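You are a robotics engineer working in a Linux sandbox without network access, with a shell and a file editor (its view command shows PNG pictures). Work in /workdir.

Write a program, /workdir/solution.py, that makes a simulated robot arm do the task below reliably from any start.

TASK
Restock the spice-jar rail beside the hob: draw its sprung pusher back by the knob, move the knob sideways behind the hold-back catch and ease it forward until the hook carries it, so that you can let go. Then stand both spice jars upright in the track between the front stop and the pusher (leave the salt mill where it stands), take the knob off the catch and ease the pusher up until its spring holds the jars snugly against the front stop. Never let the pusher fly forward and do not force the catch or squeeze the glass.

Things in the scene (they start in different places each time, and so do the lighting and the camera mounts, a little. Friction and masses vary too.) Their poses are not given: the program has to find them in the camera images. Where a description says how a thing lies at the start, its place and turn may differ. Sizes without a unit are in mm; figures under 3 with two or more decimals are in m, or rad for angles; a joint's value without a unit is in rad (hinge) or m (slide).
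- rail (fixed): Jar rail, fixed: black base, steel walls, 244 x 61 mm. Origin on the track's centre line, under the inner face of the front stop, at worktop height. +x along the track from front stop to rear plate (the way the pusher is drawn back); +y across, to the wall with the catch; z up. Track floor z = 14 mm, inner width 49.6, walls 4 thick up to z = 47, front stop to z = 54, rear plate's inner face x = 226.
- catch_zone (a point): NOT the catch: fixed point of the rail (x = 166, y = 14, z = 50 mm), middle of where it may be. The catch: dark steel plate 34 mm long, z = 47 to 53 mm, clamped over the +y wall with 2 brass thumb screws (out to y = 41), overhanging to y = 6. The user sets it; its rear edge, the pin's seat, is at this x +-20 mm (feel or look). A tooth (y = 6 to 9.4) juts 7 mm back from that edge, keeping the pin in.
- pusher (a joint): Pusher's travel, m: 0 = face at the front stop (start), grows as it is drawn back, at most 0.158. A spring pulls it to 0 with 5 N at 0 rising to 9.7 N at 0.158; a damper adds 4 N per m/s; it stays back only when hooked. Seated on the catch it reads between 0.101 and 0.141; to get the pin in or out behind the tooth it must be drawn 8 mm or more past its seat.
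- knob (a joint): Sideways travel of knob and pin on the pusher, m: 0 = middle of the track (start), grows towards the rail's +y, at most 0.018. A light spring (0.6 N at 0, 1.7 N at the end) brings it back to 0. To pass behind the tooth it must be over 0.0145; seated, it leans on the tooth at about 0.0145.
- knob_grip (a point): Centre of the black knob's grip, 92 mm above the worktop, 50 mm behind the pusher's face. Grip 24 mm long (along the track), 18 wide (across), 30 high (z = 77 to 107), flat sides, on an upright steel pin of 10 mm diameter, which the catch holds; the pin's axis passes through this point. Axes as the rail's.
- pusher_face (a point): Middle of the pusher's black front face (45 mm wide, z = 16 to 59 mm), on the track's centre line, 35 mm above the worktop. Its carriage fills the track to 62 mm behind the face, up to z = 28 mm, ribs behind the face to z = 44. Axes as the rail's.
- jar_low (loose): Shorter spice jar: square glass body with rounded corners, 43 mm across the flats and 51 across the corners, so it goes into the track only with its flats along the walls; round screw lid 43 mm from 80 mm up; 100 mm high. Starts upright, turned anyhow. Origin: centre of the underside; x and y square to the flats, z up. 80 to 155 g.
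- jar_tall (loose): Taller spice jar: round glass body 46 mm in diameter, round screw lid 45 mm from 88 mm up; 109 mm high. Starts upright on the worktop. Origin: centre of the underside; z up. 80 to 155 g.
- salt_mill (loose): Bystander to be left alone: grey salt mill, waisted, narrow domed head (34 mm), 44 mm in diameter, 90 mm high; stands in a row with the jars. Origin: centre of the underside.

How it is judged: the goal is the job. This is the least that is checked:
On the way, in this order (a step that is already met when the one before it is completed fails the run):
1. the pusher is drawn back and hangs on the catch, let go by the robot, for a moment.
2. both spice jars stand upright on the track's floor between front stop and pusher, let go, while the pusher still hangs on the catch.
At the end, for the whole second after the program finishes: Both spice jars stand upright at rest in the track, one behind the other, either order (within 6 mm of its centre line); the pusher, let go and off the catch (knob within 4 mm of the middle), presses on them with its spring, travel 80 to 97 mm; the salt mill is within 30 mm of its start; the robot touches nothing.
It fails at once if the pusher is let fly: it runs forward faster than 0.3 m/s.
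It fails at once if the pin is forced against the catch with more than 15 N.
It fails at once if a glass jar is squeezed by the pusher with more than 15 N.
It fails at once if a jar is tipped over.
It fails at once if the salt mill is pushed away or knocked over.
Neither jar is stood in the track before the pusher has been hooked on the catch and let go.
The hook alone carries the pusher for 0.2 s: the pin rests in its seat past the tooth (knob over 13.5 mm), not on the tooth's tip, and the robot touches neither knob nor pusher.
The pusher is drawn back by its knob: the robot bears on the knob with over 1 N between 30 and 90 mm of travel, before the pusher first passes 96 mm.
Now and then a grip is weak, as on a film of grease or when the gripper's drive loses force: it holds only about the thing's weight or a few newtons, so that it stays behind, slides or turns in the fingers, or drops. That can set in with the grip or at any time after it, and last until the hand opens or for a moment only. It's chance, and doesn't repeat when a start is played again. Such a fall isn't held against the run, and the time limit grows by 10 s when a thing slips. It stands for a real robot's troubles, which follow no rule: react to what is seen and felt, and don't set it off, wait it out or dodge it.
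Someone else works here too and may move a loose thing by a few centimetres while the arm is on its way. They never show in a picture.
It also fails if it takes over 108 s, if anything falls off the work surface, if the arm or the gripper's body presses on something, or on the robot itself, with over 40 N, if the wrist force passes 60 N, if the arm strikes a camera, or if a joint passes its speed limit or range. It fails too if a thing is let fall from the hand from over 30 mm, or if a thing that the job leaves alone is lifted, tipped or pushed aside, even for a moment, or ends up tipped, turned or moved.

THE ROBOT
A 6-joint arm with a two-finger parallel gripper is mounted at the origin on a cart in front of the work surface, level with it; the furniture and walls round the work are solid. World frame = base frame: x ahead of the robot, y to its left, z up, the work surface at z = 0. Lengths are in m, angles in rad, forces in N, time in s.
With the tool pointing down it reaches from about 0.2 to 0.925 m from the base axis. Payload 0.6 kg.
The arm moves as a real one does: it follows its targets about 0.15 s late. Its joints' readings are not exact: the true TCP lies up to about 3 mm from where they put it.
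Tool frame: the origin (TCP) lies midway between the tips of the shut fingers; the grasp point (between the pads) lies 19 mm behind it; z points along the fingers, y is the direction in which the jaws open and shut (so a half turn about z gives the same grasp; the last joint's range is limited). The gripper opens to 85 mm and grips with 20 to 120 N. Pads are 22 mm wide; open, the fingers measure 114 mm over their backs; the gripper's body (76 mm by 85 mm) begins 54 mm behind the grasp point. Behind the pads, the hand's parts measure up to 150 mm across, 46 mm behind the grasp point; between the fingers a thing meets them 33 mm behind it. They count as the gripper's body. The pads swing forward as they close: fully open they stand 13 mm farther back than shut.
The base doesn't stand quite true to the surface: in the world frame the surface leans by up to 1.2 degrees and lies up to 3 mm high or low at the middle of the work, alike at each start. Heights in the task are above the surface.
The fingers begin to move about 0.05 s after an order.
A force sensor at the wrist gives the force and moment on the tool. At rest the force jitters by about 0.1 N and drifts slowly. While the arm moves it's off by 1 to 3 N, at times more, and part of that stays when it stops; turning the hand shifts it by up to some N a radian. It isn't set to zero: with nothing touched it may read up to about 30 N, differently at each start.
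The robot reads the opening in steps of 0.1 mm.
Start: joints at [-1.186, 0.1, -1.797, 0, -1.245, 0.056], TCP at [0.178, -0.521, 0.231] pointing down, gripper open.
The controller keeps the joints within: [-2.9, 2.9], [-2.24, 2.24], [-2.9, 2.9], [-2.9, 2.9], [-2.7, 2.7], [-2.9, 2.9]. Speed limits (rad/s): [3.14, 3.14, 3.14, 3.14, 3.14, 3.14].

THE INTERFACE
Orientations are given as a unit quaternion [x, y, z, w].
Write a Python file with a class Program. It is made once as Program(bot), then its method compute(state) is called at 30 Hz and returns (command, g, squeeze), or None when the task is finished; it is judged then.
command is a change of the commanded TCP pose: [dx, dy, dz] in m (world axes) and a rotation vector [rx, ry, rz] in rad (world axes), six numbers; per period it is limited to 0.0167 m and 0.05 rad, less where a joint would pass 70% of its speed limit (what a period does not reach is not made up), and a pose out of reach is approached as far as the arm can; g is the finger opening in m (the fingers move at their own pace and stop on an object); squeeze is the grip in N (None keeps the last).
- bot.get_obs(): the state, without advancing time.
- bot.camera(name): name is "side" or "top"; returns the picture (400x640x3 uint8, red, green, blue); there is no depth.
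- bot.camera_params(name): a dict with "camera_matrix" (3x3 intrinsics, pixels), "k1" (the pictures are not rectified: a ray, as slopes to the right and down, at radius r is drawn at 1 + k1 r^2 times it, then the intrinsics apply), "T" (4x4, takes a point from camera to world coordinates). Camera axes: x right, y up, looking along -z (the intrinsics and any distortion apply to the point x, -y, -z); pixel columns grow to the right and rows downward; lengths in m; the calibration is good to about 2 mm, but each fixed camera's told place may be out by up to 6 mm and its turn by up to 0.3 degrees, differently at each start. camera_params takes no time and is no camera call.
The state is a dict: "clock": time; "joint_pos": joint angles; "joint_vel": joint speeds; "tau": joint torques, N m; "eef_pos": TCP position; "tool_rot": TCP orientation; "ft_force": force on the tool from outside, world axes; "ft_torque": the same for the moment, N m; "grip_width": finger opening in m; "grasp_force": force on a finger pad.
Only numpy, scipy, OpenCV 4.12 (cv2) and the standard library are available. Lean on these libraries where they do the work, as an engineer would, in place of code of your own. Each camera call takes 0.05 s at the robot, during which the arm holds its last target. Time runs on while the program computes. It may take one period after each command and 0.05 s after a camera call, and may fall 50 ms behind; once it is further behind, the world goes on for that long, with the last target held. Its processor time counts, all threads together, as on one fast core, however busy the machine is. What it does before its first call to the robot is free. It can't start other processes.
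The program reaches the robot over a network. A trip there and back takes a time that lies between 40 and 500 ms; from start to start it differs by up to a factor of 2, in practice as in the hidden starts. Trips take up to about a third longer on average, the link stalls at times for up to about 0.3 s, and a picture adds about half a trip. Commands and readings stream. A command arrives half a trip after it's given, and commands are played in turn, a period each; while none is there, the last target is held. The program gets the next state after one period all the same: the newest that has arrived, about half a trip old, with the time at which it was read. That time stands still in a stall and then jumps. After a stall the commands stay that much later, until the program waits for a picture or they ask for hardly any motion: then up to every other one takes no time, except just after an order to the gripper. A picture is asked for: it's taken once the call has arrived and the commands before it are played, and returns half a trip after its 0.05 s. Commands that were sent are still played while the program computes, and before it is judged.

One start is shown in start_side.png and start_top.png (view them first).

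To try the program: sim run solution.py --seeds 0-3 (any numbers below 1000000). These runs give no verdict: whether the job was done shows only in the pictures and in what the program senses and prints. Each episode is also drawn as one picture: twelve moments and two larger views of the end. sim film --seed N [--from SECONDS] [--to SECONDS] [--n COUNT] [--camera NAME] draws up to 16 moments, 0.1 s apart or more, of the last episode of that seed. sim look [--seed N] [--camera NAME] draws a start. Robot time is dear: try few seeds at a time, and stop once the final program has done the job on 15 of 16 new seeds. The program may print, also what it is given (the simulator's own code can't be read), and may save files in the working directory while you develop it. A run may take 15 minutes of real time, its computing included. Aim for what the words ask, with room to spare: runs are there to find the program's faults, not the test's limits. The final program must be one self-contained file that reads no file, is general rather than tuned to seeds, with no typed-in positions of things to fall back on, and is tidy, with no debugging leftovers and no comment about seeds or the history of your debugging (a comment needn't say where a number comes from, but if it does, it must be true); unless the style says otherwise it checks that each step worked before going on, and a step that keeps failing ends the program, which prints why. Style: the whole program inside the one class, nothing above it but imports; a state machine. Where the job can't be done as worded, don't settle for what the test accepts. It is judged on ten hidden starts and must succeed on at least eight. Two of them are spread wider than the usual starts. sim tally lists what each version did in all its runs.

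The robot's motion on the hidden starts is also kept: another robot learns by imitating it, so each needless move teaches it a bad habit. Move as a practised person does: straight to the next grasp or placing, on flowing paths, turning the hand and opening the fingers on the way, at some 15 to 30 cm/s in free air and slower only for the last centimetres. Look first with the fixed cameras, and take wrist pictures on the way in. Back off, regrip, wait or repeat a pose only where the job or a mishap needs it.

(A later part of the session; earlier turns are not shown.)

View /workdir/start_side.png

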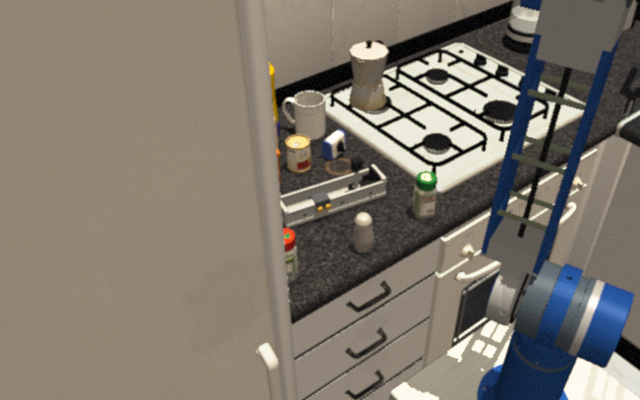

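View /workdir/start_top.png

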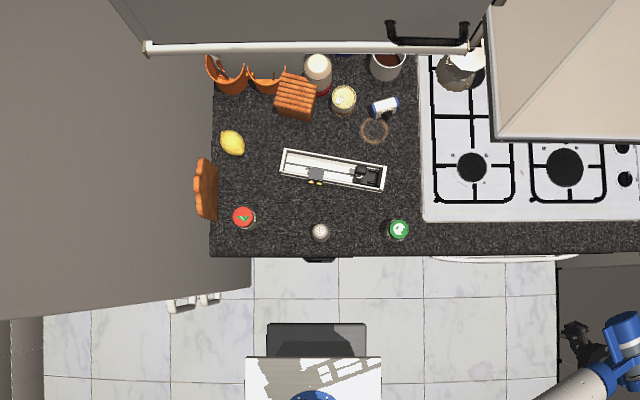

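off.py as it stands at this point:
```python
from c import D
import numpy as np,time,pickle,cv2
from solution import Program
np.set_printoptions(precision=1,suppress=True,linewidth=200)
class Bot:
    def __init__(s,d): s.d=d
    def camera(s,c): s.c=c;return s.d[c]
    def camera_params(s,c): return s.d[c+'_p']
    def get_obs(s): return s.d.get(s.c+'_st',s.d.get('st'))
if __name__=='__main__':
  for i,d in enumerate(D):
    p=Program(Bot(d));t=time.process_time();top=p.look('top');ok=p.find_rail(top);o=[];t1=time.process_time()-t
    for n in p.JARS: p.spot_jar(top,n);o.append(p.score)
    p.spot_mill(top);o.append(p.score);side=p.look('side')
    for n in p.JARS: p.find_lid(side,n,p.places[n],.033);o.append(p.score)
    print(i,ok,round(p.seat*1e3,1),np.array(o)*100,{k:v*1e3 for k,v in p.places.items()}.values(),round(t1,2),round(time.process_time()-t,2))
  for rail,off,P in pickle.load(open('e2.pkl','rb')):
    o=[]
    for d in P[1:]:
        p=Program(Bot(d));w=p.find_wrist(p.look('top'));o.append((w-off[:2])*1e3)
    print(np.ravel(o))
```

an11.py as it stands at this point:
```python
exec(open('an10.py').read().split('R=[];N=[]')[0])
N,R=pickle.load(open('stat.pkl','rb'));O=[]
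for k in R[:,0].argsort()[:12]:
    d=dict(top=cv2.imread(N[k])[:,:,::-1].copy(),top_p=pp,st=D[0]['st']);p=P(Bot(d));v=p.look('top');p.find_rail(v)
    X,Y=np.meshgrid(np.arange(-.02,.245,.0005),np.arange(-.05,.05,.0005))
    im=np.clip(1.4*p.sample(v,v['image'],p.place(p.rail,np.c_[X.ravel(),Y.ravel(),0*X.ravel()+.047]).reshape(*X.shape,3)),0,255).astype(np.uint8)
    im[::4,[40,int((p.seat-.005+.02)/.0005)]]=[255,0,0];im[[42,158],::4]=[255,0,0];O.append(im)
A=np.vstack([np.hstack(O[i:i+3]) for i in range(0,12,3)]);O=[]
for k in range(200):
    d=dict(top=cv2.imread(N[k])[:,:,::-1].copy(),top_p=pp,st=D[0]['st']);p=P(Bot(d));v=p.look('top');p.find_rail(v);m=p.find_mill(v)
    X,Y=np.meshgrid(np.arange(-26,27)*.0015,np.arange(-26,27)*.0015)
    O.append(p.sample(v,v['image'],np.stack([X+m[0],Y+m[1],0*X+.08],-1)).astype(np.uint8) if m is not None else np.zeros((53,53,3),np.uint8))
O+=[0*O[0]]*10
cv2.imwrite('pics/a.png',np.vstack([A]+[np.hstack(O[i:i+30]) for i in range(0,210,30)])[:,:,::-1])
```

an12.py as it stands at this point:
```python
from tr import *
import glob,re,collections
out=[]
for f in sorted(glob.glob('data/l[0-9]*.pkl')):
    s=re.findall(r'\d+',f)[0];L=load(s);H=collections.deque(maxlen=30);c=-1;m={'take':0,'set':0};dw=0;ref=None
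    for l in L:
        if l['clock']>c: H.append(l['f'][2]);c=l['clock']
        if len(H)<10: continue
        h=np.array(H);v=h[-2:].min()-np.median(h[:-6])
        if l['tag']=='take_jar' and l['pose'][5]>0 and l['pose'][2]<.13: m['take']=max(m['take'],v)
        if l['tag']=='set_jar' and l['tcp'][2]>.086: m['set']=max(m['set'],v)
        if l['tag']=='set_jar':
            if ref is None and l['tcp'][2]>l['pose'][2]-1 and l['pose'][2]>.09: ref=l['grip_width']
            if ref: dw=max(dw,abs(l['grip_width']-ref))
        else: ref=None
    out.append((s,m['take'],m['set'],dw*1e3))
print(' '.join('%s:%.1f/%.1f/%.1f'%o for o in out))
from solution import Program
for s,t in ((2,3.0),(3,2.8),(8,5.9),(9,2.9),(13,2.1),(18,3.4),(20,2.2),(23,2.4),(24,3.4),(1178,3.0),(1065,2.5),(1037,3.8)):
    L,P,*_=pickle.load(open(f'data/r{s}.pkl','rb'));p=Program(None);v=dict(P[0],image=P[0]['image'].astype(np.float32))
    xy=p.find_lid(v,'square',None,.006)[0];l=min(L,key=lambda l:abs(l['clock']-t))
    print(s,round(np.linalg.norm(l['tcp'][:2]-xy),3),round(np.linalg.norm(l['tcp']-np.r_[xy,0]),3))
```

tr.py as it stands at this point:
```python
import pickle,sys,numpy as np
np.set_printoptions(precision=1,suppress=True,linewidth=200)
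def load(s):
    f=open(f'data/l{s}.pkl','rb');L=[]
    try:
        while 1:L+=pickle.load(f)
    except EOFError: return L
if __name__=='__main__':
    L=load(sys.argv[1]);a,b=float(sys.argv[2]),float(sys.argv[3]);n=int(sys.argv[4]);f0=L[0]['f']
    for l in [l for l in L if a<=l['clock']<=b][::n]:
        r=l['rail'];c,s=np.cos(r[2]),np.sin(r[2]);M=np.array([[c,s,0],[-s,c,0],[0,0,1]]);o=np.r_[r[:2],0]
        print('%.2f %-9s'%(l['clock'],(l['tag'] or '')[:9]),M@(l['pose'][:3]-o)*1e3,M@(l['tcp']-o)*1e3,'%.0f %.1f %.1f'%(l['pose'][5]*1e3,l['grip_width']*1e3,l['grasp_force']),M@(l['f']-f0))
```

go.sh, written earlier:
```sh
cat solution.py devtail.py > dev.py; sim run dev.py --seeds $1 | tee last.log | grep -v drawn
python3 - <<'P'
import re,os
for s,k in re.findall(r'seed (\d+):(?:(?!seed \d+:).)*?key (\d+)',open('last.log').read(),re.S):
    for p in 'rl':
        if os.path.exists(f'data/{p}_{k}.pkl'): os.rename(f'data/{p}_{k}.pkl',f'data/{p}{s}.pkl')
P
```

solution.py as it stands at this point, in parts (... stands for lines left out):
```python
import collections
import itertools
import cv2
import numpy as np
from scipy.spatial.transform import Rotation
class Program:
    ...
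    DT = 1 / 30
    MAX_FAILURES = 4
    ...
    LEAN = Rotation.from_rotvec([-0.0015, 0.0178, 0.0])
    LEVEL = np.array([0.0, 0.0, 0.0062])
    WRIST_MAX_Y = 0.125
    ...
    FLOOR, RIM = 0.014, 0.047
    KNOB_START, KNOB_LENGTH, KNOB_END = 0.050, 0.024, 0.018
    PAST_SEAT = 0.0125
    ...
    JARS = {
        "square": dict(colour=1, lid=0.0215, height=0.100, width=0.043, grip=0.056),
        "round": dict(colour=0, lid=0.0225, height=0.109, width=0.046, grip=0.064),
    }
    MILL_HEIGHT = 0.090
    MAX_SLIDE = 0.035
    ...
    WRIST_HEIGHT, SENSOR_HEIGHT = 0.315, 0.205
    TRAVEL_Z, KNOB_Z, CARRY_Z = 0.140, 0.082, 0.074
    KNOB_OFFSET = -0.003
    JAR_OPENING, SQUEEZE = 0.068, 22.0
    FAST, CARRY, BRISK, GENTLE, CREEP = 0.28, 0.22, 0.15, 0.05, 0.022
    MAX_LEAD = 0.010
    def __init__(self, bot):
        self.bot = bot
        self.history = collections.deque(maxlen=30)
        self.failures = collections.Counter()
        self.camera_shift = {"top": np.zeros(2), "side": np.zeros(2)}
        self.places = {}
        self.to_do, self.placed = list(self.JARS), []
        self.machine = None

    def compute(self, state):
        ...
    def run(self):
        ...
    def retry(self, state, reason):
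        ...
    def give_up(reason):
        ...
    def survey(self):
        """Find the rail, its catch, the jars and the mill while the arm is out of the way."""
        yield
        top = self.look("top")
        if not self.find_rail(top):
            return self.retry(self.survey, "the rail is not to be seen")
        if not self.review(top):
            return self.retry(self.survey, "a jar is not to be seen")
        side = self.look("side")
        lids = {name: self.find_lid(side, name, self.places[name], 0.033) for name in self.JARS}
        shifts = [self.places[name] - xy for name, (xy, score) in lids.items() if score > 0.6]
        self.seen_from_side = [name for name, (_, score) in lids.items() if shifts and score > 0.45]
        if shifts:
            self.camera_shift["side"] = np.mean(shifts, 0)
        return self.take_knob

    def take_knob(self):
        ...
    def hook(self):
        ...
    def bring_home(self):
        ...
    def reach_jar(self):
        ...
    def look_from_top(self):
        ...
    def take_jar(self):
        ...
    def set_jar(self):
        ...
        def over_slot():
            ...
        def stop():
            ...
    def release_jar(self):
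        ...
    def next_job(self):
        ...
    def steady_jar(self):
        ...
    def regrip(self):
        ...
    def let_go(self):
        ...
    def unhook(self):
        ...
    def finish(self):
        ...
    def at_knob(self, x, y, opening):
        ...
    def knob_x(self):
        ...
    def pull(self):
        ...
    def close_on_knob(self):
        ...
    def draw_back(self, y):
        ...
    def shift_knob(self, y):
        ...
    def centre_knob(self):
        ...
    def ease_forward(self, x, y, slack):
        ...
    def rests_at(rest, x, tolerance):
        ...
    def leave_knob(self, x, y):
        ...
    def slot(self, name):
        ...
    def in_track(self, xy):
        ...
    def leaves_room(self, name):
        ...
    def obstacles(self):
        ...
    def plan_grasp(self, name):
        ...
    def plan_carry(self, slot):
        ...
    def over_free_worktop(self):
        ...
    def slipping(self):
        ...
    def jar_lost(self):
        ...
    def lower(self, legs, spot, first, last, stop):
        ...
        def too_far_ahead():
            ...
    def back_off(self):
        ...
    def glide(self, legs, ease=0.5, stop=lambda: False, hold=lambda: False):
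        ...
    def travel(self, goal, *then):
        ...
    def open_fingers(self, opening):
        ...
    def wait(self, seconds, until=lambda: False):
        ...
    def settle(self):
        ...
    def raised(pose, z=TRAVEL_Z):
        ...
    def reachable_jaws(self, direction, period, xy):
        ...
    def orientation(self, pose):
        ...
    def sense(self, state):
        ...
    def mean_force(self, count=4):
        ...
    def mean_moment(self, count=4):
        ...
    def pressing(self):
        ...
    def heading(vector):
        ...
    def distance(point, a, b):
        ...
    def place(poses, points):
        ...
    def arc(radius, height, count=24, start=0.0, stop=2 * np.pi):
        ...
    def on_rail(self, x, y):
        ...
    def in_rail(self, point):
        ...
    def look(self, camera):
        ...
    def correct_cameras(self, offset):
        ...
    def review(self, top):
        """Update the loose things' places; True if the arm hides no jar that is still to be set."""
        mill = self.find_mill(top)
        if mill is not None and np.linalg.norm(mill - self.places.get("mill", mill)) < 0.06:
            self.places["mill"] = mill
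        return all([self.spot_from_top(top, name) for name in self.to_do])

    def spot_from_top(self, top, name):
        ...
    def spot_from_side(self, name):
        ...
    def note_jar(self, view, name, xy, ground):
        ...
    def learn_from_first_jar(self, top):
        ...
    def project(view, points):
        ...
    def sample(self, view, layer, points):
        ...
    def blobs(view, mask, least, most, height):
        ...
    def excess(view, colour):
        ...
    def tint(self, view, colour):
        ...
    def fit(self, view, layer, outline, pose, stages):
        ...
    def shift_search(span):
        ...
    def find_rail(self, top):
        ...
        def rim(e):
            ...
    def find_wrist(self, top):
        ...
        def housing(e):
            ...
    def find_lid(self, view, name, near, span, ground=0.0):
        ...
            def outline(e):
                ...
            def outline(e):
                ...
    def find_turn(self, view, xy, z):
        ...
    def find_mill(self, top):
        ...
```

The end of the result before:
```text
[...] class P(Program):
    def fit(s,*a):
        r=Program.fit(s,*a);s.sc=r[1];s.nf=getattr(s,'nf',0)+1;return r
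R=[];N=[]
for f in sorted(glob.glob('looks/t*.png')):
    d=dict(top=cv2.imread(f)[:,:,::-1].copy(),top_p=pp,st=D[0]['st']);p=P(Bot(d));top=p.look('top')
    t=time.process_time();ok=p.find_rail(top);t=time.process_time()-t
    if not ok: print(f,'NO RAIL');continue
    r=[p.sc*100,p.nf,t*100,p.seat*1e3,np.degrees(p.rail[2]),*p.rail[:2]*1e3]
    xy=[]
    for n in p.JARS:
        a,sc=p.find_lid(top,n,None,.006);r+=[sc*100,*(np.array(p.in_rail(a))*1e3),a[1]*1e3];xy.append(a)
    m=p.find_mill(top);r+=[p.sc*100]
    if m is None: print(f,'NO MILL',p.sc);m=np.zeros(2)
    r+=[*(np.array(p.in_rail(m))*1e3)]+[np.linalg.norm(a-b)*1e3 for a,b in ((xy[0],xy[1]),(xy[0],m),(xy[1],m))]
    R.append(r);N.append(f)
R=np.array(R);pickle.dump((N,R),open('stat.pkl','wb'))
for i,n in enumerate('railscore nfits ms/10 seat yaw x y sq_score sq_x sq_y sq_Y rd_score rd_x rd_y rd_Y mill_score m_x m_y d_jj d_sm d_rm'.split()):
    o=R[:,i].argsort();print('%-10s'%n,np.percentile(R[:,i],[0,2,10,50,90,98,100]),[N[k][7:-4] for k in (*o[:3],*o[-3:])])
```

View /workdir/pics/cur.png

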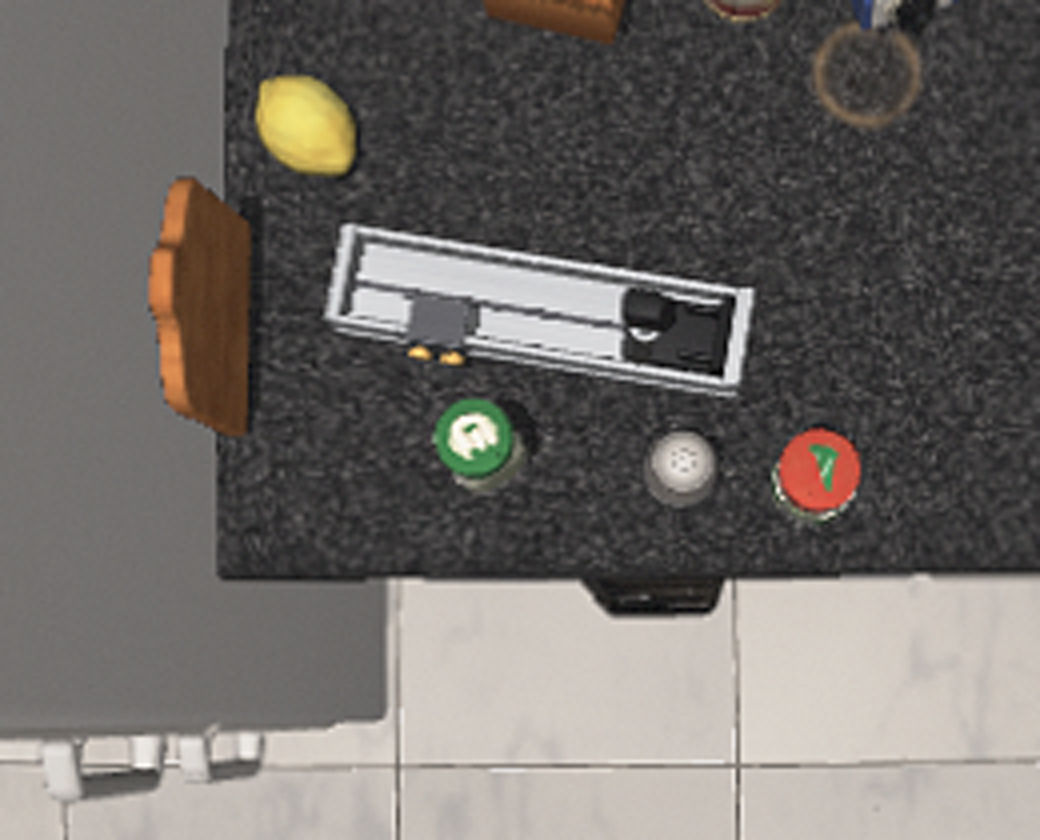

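```bash
cd /workdir && cat > an11.py <<'E'
from off import *
import glob
pp=dict(D[0]['top_p']);pp['T']=np.mean([d['top_p']['T'] for d in D],0)
u,_,vt=np.linalg.svd(pp['T'][:3,:3]);pp['T'][:3,:3]=u@vt
class P(Program):
    def fit(s,*a):
        r=Program.fit(s,*a);s.sc=r[1];return r
T=[];S=[]
for f in sorted(glob.glob('looks/t*.png')):
    im=cv2.imread(f)
    d=dict(top=im[:,:,::-1].copy(),top_p=pp,st=D[0]['st']);p=P(Bot(d));top=p.look('top')
    assert p.find_rail(top)
    m=p.find_mill(top);S.append(p.sc)
    if m is None: print(f,'NO MILL',p.sc);continue
    c,r=p.project(top,np.r_[m,.08][None]);t=cv2.getRectSubPix(im,(36,36),(float(c[0]),float(r[0])))
    T.append(cv2.resize(t,(72,72),interpolation=cv2.INTER_CUBIC))
print(len(T),np.percentile(S,[0,2,10,50,100]))
while len(T)%17: T.append(T[0]*0)
cv2.imwrite('pics/cur.png',np.vstack([np.hstack(T[i:i+17]) for i in range(0,len(T),17)]))
E
python3 an11.py; bash go.sh 18,5001,5003; grep -n "mill" last.log
```

View /workdir/pics/cur.png

```text
201 [0.4 0.4 0.5 0.6 0.7]
seed 18: ran (35.81 s, 0.08 s of it while the program computed) {'wrist_N': 17.71, 'joint_speed': 0.47}; upsets: ['jar_low was moved 35 mm at 3.4 s']
      -6.9 across 1.3 |  0.0 across 0.0 | rest [1.5 2. ] | carry legs 2 z 74 jaws 123 -> 170 pitch 0.00 | carry legs 3 z 108 jaws 170 -> 170 pitch 0.00 | rest [-0.   0.1] | DONE
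seed 5001: ran (35.44 s) {'wrist_N': 14.5, 'joint_speed': 0.4}
      1.4 across -0.1 |  0.4 across -0.0 | rest [-0.8  0.4] | carry legs 2 z 125 jaws 144 -> 178 pitch 0.00 |  0.0 across 0.2 | carry legs 3 z 74 jaws 178 -> 178 pitch 0.00 | rest [-0.3  0.3] | DONE
seed 5003: ran (35.82 s, 0.23 s of it while the program computed) {'wrist_N': 14.82, 'joint_speed': 0.43}; upsets: ['jar_low was moved 25 mm at 3.1 s']
      -0.8 across 1.4 |  1.1 across 0.0 | rest [1.2 2.1] | carry legs 2 z 74 jaws 159 -> 173 pitch 0.00 |  0.0 across -0.2 | carry legs 3 z 74 jaws 173 -> 173 pitch -0.08 | rest [0.5 0.7] | DONE
5:       mill [443.7 -28.6]
11:       mill [ 3.6 -2.7]
18:       mill [135.3 290.7]
43:       mill [442.2  -1.8]
49:       mill [-2.   0.1]
56:       mill [141.6  45.3]
82:       mill [ 423.9 -145.8]
88:       mill [0. 0.]
95:       mill [0. 0.]
```

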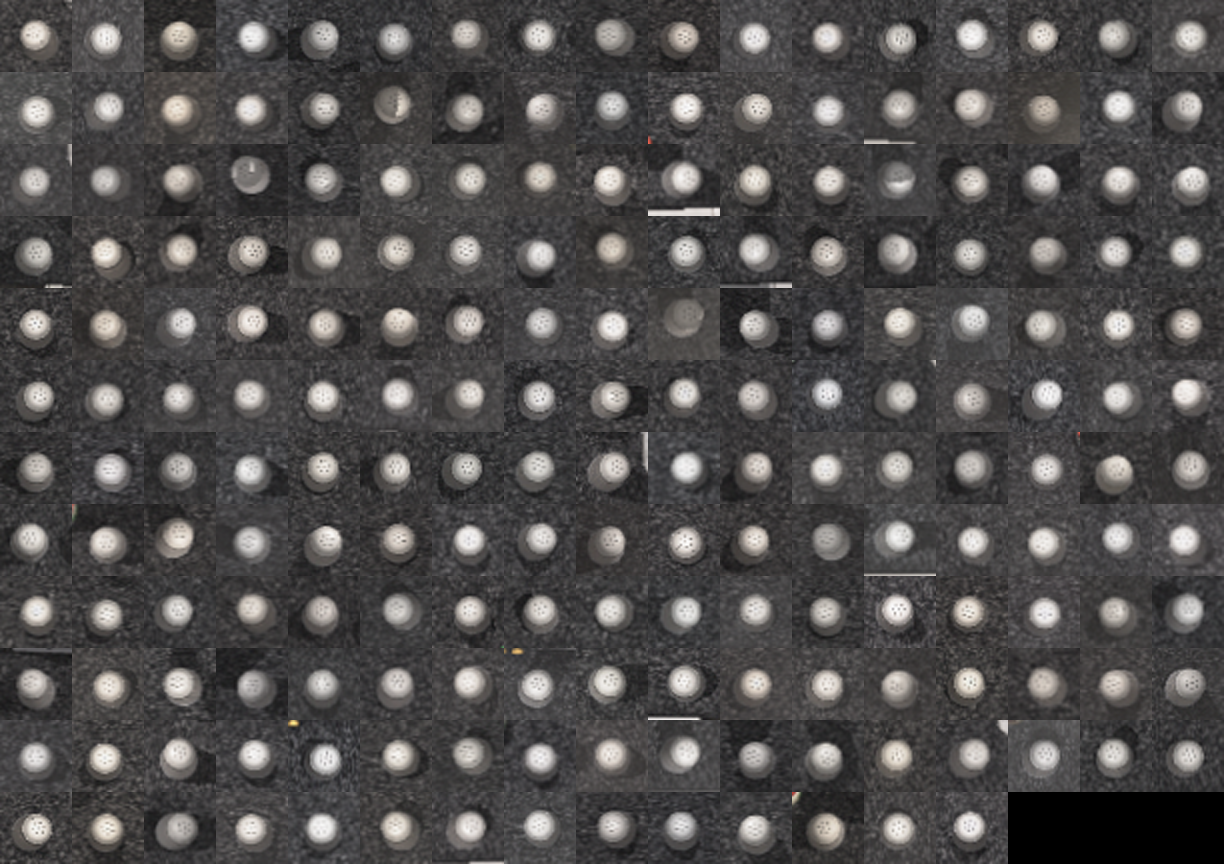

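```bash
cd /workdir && cat > an12.py <<'E'
import pickle,glob,numpy as np
from solution import Program
class P(Program):
    def fit(s,*a):
        r=Program.fit(s,*a);s.sc=r[1];return r
for f in sorted(glob.glob('data/r[0-9]*.pkl')):
    log,pics,rail,seat,places=pickle.load(open(f,'rb'))
    p=P(None);out=[]
    tops=[v for v in pics if v['camera']=='top'][:3]
    for i,v in enumerate(tops):
        v=dict(v,image=v['image'].astype(np.float32),eye=tops[0]['eye'])
        if i==0:
            if not p.find_rail(v): break
            m0=p.find_mill(v);out.append('%.2f'%p.sc);continue
        m=p.find_mill(v);d=np.nan if m is None else np.linalg.norm(m-m0)*1e3
        out.append('%4.0f mm (%.2f)%s'%(d,p.sc,' <<<' if 6<d<60 else ''))
    print(f,*out)
E
python3 an12.py; sim tally | tail -2
```

```text
data/r0.pkl 0.58    0 mm (0.58)    0 mm (0.59)
data/r1.pkl 0.61   48 mm (0.36) <<<    0 mm (0.61)
data/r10.pkl 0.53  232 mm (0.44)  261 mm (0.44)
data/r1037.pkl 0.60    8 mm (0.57) <<<    3 mm (0.60)
data/r1040.pkl 0.49    0 mm (0.48)    0 mm (0.48)
data/r1065.pkl 0.61    3 mm (0.57)  112 mm (0.54)
data/r1076.pkl 0.51    4 mm (0.58)  317 mm (0.51)
data/r11.pkl 0.57    0 mm (0.58)  181 mm (0.64)
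data/r1120.pkl 0.63   86 mm (0.39)    0 mm (0.64)
data/r1178.pkl 0.48    6 mm (0.55)  326 mm (0.79)
data/r1190.pkl 0.51  116 mm (0.44)  220 mm (0.78)
data/r12.pkl 0.54    4 mm (0.58)  216 mm (0.55)
data/r13.pkl 0.52   67 mm (0.43)  180 mm (0.78)
data/r17.pkl 0.58    0 mm (0.57)    0 mm (0.58)
data/r18.pkl 0.58    4 mm (0.54)  320 mm (0.78)
data/r19.pkl 0.55  298 mm (0.44)  155 mm (0.52)
data/r2.pkl 0.53    4 mm (0.51)    0 mm (0.66)
data/r20.pkl 0.44    2 mm (0.44)  264 mm (0.50)
data/r21.pkl 0.55    4 mm (0.54)    4 mm (0.55)
data/r22.pkl 0.52    0 mm (0.54)   92 mm (0.53)
data/r23.pkl 0.71    0 mm (0.76)    0 mm (0.72)
data/r24.pkl 0.53  342 mm (0.45)    0 mm (0.60)
data/r3.pkl 0.58    2 mm (0.58)    0 mm (0.58)
data/r4.pkl 0.49   32 mm (0.39) <<<    0 mm (0.39)
data/r5.pkl 0.54    6 mm (0.36) <<<    2 mm (0.64)
data/r5001.pkl 0.60    2 mm (0.60)  147 mm (0.58)
data/r5003.pkl 0.58    0 mm (0.57)    0 mm (0.58)
data/r6.pkl 0.54  108 mm (0.44)    3 mm (0.54)
data/r7.pkl 0.62  183 mm (0.42)  226 mm (0.57)
data/r8.pkl 0.51    2 mm (0.53)    0 mm (0.51)
data/r9.pkl 0.54    0 mm (0.55)  191 mm (0.57)
version 13, solution.py as it stands: 16 runs, on seeds 5000-5015; peak wrist force 20 N, highest fall 0 mm, largest shift of a thing to be left alone 0 mm
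version 14, dev.py: 3 runs, on seeds 18,5001,5003; peak wrist force 18 N, highest fall 0 mm, largest shift of a thing to be left alone 0 mm
```

```bash
cd /workdir && python3 - <<'E'
s=open('solution.py').read()
a='''            return self.retry(self.survey, "the rail is not to be seen")
'''
b=a+'''        self.places["mill"] = self.find_mill(top)
        if self.places["mill"] is None:
            return self.retry(self.survey, "the salt mill is not to be seen")
'''
assert s.count(a)==1; s=s.replace(a,b)
a='''        if mill is not None and np.linalg.norm(mill - self.places.get("mill", mill)) < 0.06:
            self.places["mill"] = mill
'''
b='''        if mill is not None and np.linalg.norm(mill - self.places["mill"]) < 0.06:
            self.places["moved mill"] = mill  # the arm can pass for it, so its first place is avoided too
'''
assert s.count(a)==1; s=s.replace(a,b)
open('solution.py','w').write(s)
E
grep -n "self.places" solution.py | grep -v "places\[name\]"; awk 'length>120' solution.py; sim run solution.py --seeds 6000-6007 > f3.log 2>&1; cat f3.log
```

```text
55:        self.places = {}
99:        self.places["mill"] = self.find_mill(top)
100:        if self.places["mill"] is None:
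149:        if np.linalg.norm(self.places["round"] - self.on_rail(self.slot("square"), 0.0)) < 0.085:
249:        self.places[self.to_do[0]] = self.tcp[:2].copy()
269:        self.places[self.to_do[0]] = self.tcp[:2].copy()
281:        self.places[self.to_do[0]] = self.tcp[:2].copy()
407:        start = sum(self.in_rail(self.places[other])[0] + self.JARS[other]["width"] / 2 for other in self.placed)
424:        for name, xy in self.places.items():
636:        for xy in (*self.camera_shift.values(), *self.places.values()):
642:        if mill is not None and np.linalg.norm(mill - self.places["mill"]) < 0.06:
643:            self.places["moved mill"] = mill  # the arm can pass for it, so its first place is avoided too
648:        if score < 0.6 or np.linalg.norm(xy - self.places.get(name, xy)) > 0.2:
seed 6000: ran (36.71 s, 0.14 s of it while the program computed)
  peaks (forces smoothed over 0.04 s; joint_speed as a share of its limit): {'wrist_N': 14.62, 'joint_speed': 0.33}; upsets: ['jar_low was moved 20 mm at 11.4 s']
  printed:
    Done: the pusher holds both jars against the front stop.
seed 6001: ran (35.64 s, 0.12 s of it while the program computed)
  peaks (forces smoothed over 0.04 s; joint_speed as a share of its limit): {'wrist_N': 14.24, 'joint_speed': 0.37}
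  printed:
    Done: the pusher holds both jars against the front stop.
seed 6002: ran (35.69 s, 0.09 s of it while the program computed)
  peaks (forces smoothed over 0.04 s; joint_speed as a share of its limit): {'wrist_N': 14.57, 'joint_speed': 0.32}; upsets: ['jar_low was moved 30 mm at 11.2 s']
  printed:
    Done: the pusher holds both jars against the front stop.
seed 6003: ran (36.71 s, 0.07 s of it while the program computed)
  peaks (forces smoothed over 0.04 s; joint_speed as a share of its limit): {'wrist_N': 14.47, 'joint_speed': 0.46}
  printed:
    Done: the pusher holds both jars against the front stop.
seed 6004: ran (46.34 s, 0.21 s of it while the program computed)
  peaks (forces smoothed over 0.04 s; joint_speed as a share of its limit): {'wrist_N': 13.74, 'joint_speed': 0.38}
  printed:
    Trying again: the jar slips in the fingers.
    Trying again: the jar slips in the fingers.
    Done: the pusher holds both jars against the front stop.
seed 6005: ran (37.27 s, 0.12 s of it while the program computed)
  peaks (forces smoothed over 0.04 s; joint_speed as a share of its limit): {'wrist_N': 14.4, 'joint_speed': 0.4}; upsets: ['jar_low was moved 30 mm at 6.6 s']
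  printed:
    Done: the pusher holds both jars against the front stop.
seed 6006: ran (33.67 s, 0.09 s of it while the program computed)
  peaks (forces smoothed over 0.04 s; joint_speed as a share of its limit): {'wrist_N': 12.89, 'joint_speed': 0.33}
  printed:
    Done: the pusher holds both jars against the front stop.
seed 6007: ran (36.15 s, 0.1 s of it while the program computed)
  peaks (forces smoothed over 0.04 s; joint_speed as a share of its limit): {'wrist_N': 14.22, 'joint_speed': 0.43}
  printed:
    Done: the pusher holds both jars against the front stop.
seed 6000 drawn, picture: /workdir/pics/film_102_6000.png
seed 6001 drawn, picture: /workdir/pics/film_102_6001.png
seed 6002 drawn, picture: /workdir/pics/film_102_6002.png
seed 6003 drawn, picture: /workdir/pics/film_102_6003.png
seed 6004 drawn, picture: /workdir/pics/film_102_6004.png
seed 6005 drawn, picture: /workdir/pics/film_102_6005.png
seed 6006 drawn, picture: /workdir/pics/film_102_6006.png
seed 6007 drawn, picture: /workdir/pics/film_102_6007.png
8 run
```

```bash
cd /workdir && sim run solution.py --seeds 6008-6015 > f4.log 2>&1; grep -v drawn f4.log; sim tally | tail -2; python3 - <<'E'
import cv2,glob,numpy as np
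fs=sorted(glob.glob('pics/film_*_60[01][0-9].png'),key=lambda f:f[-8:])
tiles=[]
for f in fs:
    im=cv2.imread(f)
    t=cv2.resize(im[675+90:675+330,600+200:600+460],None,fx=1.5,fy=1.5,interpolation=cv2.INTER_CUBIC)
    cv2.putText(t,f[-8:-4],(5,20),0,0.7,(0,255,255),2)
    tiles.append(t)
cv2.imwrite('pics/ends.png',np.vstack([np.hstack(tiles[i:i+4]) for i in range(0,16,4)]))
E
```

View /workdir/pics/ends.png

```text
seed 6008: ran (35.0 s, 0.12 s of it while the program computed)
  peaks (forces smoothed over 0.04 s; joint_speed as a share of its limit): {'wrist_N': 14.25, 'joint_speed': 0.32}
  printed:
    Done: the pusher holds both jars against the front stop.
seed 6009: ran (37.19 s, 0.11 s of it while the program computed)
  peaks (forces smoothed over 0.04 s; joint_speed as a share of its limit): {'wrist_N': 13.85, 'joint_speed': 0.32}
  printed:
    Done: the pusher holds both jars against the front stop.
seed 6010: ran (35.65 s, 0.08 s of it while the program computed)
  peaks (forces smoothed over 0.04 s; joint_speed as a share of its limit): {'wrist_N': 14.54, 'joint_speed': 0.32}; upsets: ['jar_low was moved 23 mm at 3.1 s']
  printed:
    Done: the pusher holds both jars against the front stop.
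seed 6011: ran (34.08 s, 0.1 s of it while the program computed)
  peaks (forces smoothed over 0.04 s; joint_speed as a share of its limit): {'wrist_N': 14.71, 'joint_speed': 0.33}; upsets: ['jar_low was moved 17 mm at 2.2 s']
  printed:
    Done: the pusher holds both jars against the front stop.
seed 6012: ran (37.24 s, 0.1 s of it while the program computed)
  peaks (forces smoothed over 0.04 s; joint_speed as a share of its limit): {'wrist_N': 14.14, 'joint_speed': 0.45}
  printed:
    Done: the pusher holds both jars against the front stop.
seed 6013: ran (35.73 s, 0.28 s of it while the program computed)
  peaks (forces smoothed over 0.04 s; joint_speed as a share of its limit): {'wrist_N': 13.55, 'joint_speed': 0.33}; upsets: ['jar_low was moved 26 mm at 2.7 s']
  printed:
    Done: the pusher holds both jars against the front stop.
seed 6014: ran (36.88 s, 0.11 s of it while the program computed)
  peaks (forces smoothed over 0.04 s; joint_speed as a share of its limit): {'wrist_N': 31.31, 'joint_speed': 0.32}
  printed:
    Done: the pusher holds both jars against the front stop.
seed 6015: ran (34.75 s, 0.09 s of it while the program computed)
  peaks (forces smoothed over 0.04 s; joint_speed as a share of its limit): {'wrist_N': 14.22, 'joint_speed': 0.41}
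  printed:
    Done: the pusher holds both jars against the front stop.
8 run
version 14, dev.py: 3 runs, on seeds 18,5001,5003; peak wrist force 18 N, highest fall 0 mm, largest shift of a thing to be left alone 0 mm
version 15, solution.py as it stands: 16 runs, on seeds 6000-6015; peak wrist force 31 N, highest fall 0 mm, largest shift of a thing to be left alone 0 mm
```

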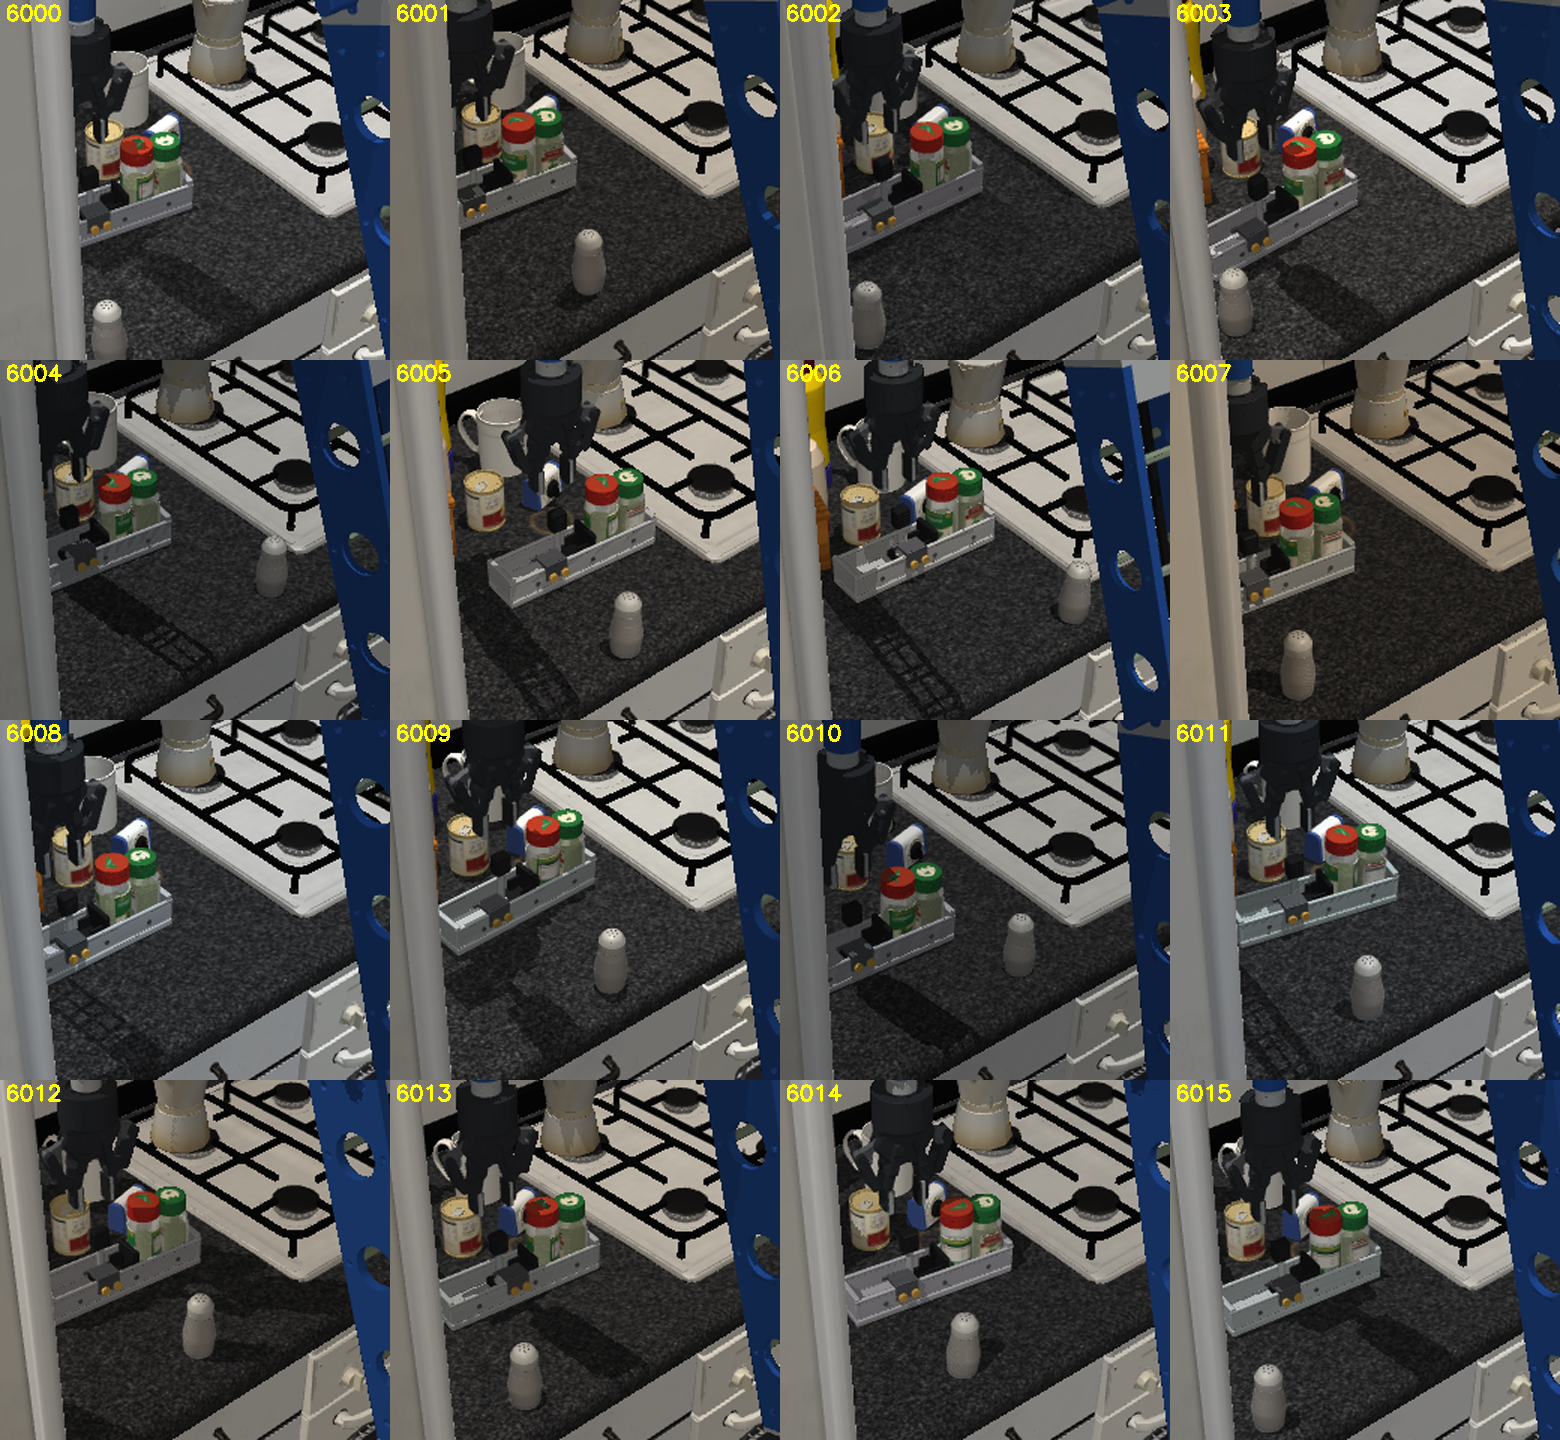

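```bash
cd /workdir && bash go.sh 6014; python3 - <<'E'
from tr import *
L=load(6014);f0=L[0]['f']
import itertools
for tag,g in itertools.groupby(L,lambda l:l['tag']):
    g=list(g);m=max(g,key=lambda l:np.linalg.norm(l['f']-f0))
    print(tag,'%.1f-%.1f'%(g[0]['clock'],g[-1]['clock']),'peak %.1f at %.2f'%(np.linalg.norm(m['f']-f0),m['clock']),m['f']-f0,'z %.1f'%(m['tcp'][2]*1e3))
E
```

```text
seed 6014: ran (36.95 s, 0.08 s of it while the program computed) {'wrist_N': 14.78, 'joint_speed': 0.32}
      -4.0 across 1.7 |  0.0 across 0.0 | rest [-0.6  0.3] | carry legs 2 z 74 jaws 2 -> -8 pitch 0.00 | carry legs 2 z 74 jaws -8 -> -8 pitch 0.00 | rest [-1.2 -0.8] | DONE
take_knob 0.7-5.8 peak 7.0 at 5.80 [-2.3 -6.   2.8] z 83.5
hook 5.8-9.4 peak 12.0 at 7.17 [-7.1 -7.9  5.5] z 83.4
reach_jar 9.8-11.8 peak 2.7 at 10.56 [-1.3  1.2 -2.1] z 92.9
take_jar 12.3-13.8 peak 7.7 at 13.76 [ 1.1 -1.7  7.4] z 57.5
set_jar 13.9-17.7 peak 7.9 at 17.70 [-1.4  0.   7.8] z 71.5
release_jar 17.7-18.0 peak 9.1 at 17.94 [-3.   0.7  8.5] z 71.5
reach_jar 18.1-19.7 peak 2.6 at 19.32 [ 0.2 -2.1 -1.6] z 140.0
take_jar 20.2-21.7 peak 3.8 at 21.61 [ 0.  -0.3  3.8] z 65.5
set_jar 21.7-25.9 peak 3.9 at 21.83 [ 0.1 -0.3  3.9] z 65.5
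release_jar 26.0-26.3 peak 2.8 at 26.00 [-1.5 -0.1  2.4] z 77.8
unhook 26.3-34.2 peak 14.8 at 32.13 [-8.5 -8.   9. ] z 83.3
finish 34.2-35.4 peak 2.1 at 34.81 [-0.3  0.3 -2.1] z 87.7
```

```bash
cd /workdir && ls -t pics/film_*_6014.png; python3 - <<'E'
import cv2,glob,os,numpy as np
fs=sorted(glob.glob('pics/film_*_6014.png'),key=os.path.getmtime)
rows=[]
for half in ((1,2,3,4,5),(6,7,8,9,10)):
  for f in fs:
    im=cv2.imread(f);r=[]
    for k in half:
        t=im[225*(k//4):225*(k//4+1),300*(k%4):300*(k%4+1)]
        c=cv2.resize(t[45:155,105:215],None,fx=3,fy=3,interpolation=cv2.INTER_CUBIC);c[:16,:80]=t[:16,:80];r.append(c)
    rows.append(np.hstack(r))
cv2.imwrite('pics/cur.png',np.vstack(rows))
E
python3 -m py_compile solution.py && head -8 solution.py && grep -n -i -E "seed|pickle|open\(" solution.py; sim tally | tail -2
```

View /workdir/pics/cur.png

```text
pics/film_111_6014.png
pics/film_110_6014.png
import collections
import itertools

import cv2
import numpy as np
from scipy.spatial.transform import Rotation


version 15, solution.py as it stands: 16 runs, on seeds 6000-6015; peak wrist force 31 N, highest fall 0 mm, largest shift of a thing to be left alone 0 mm
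version 16, dev.py: 1 runs, on seeds 6014; peak wrist force 15 N, highest fall 0 mm, largest shift of a thing to be left alone 0 mm
```

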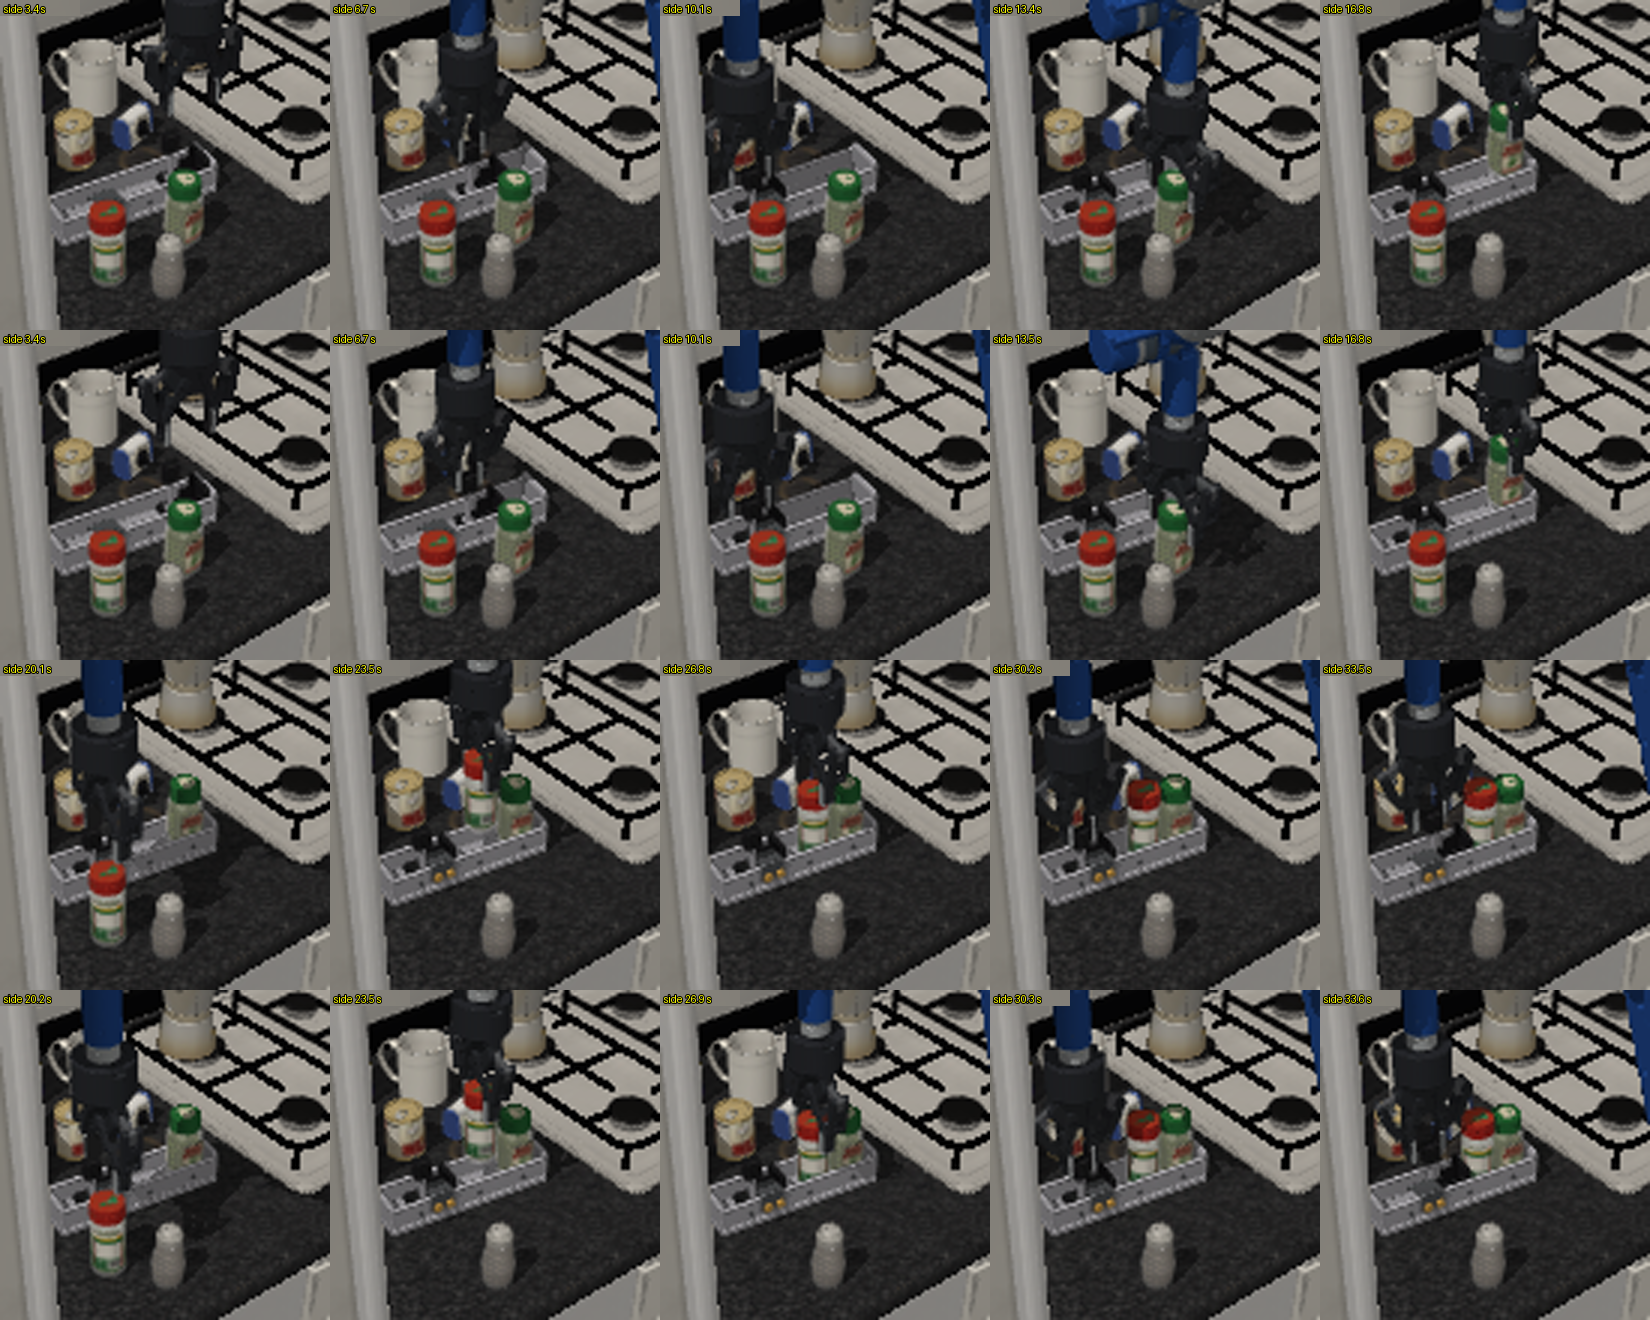

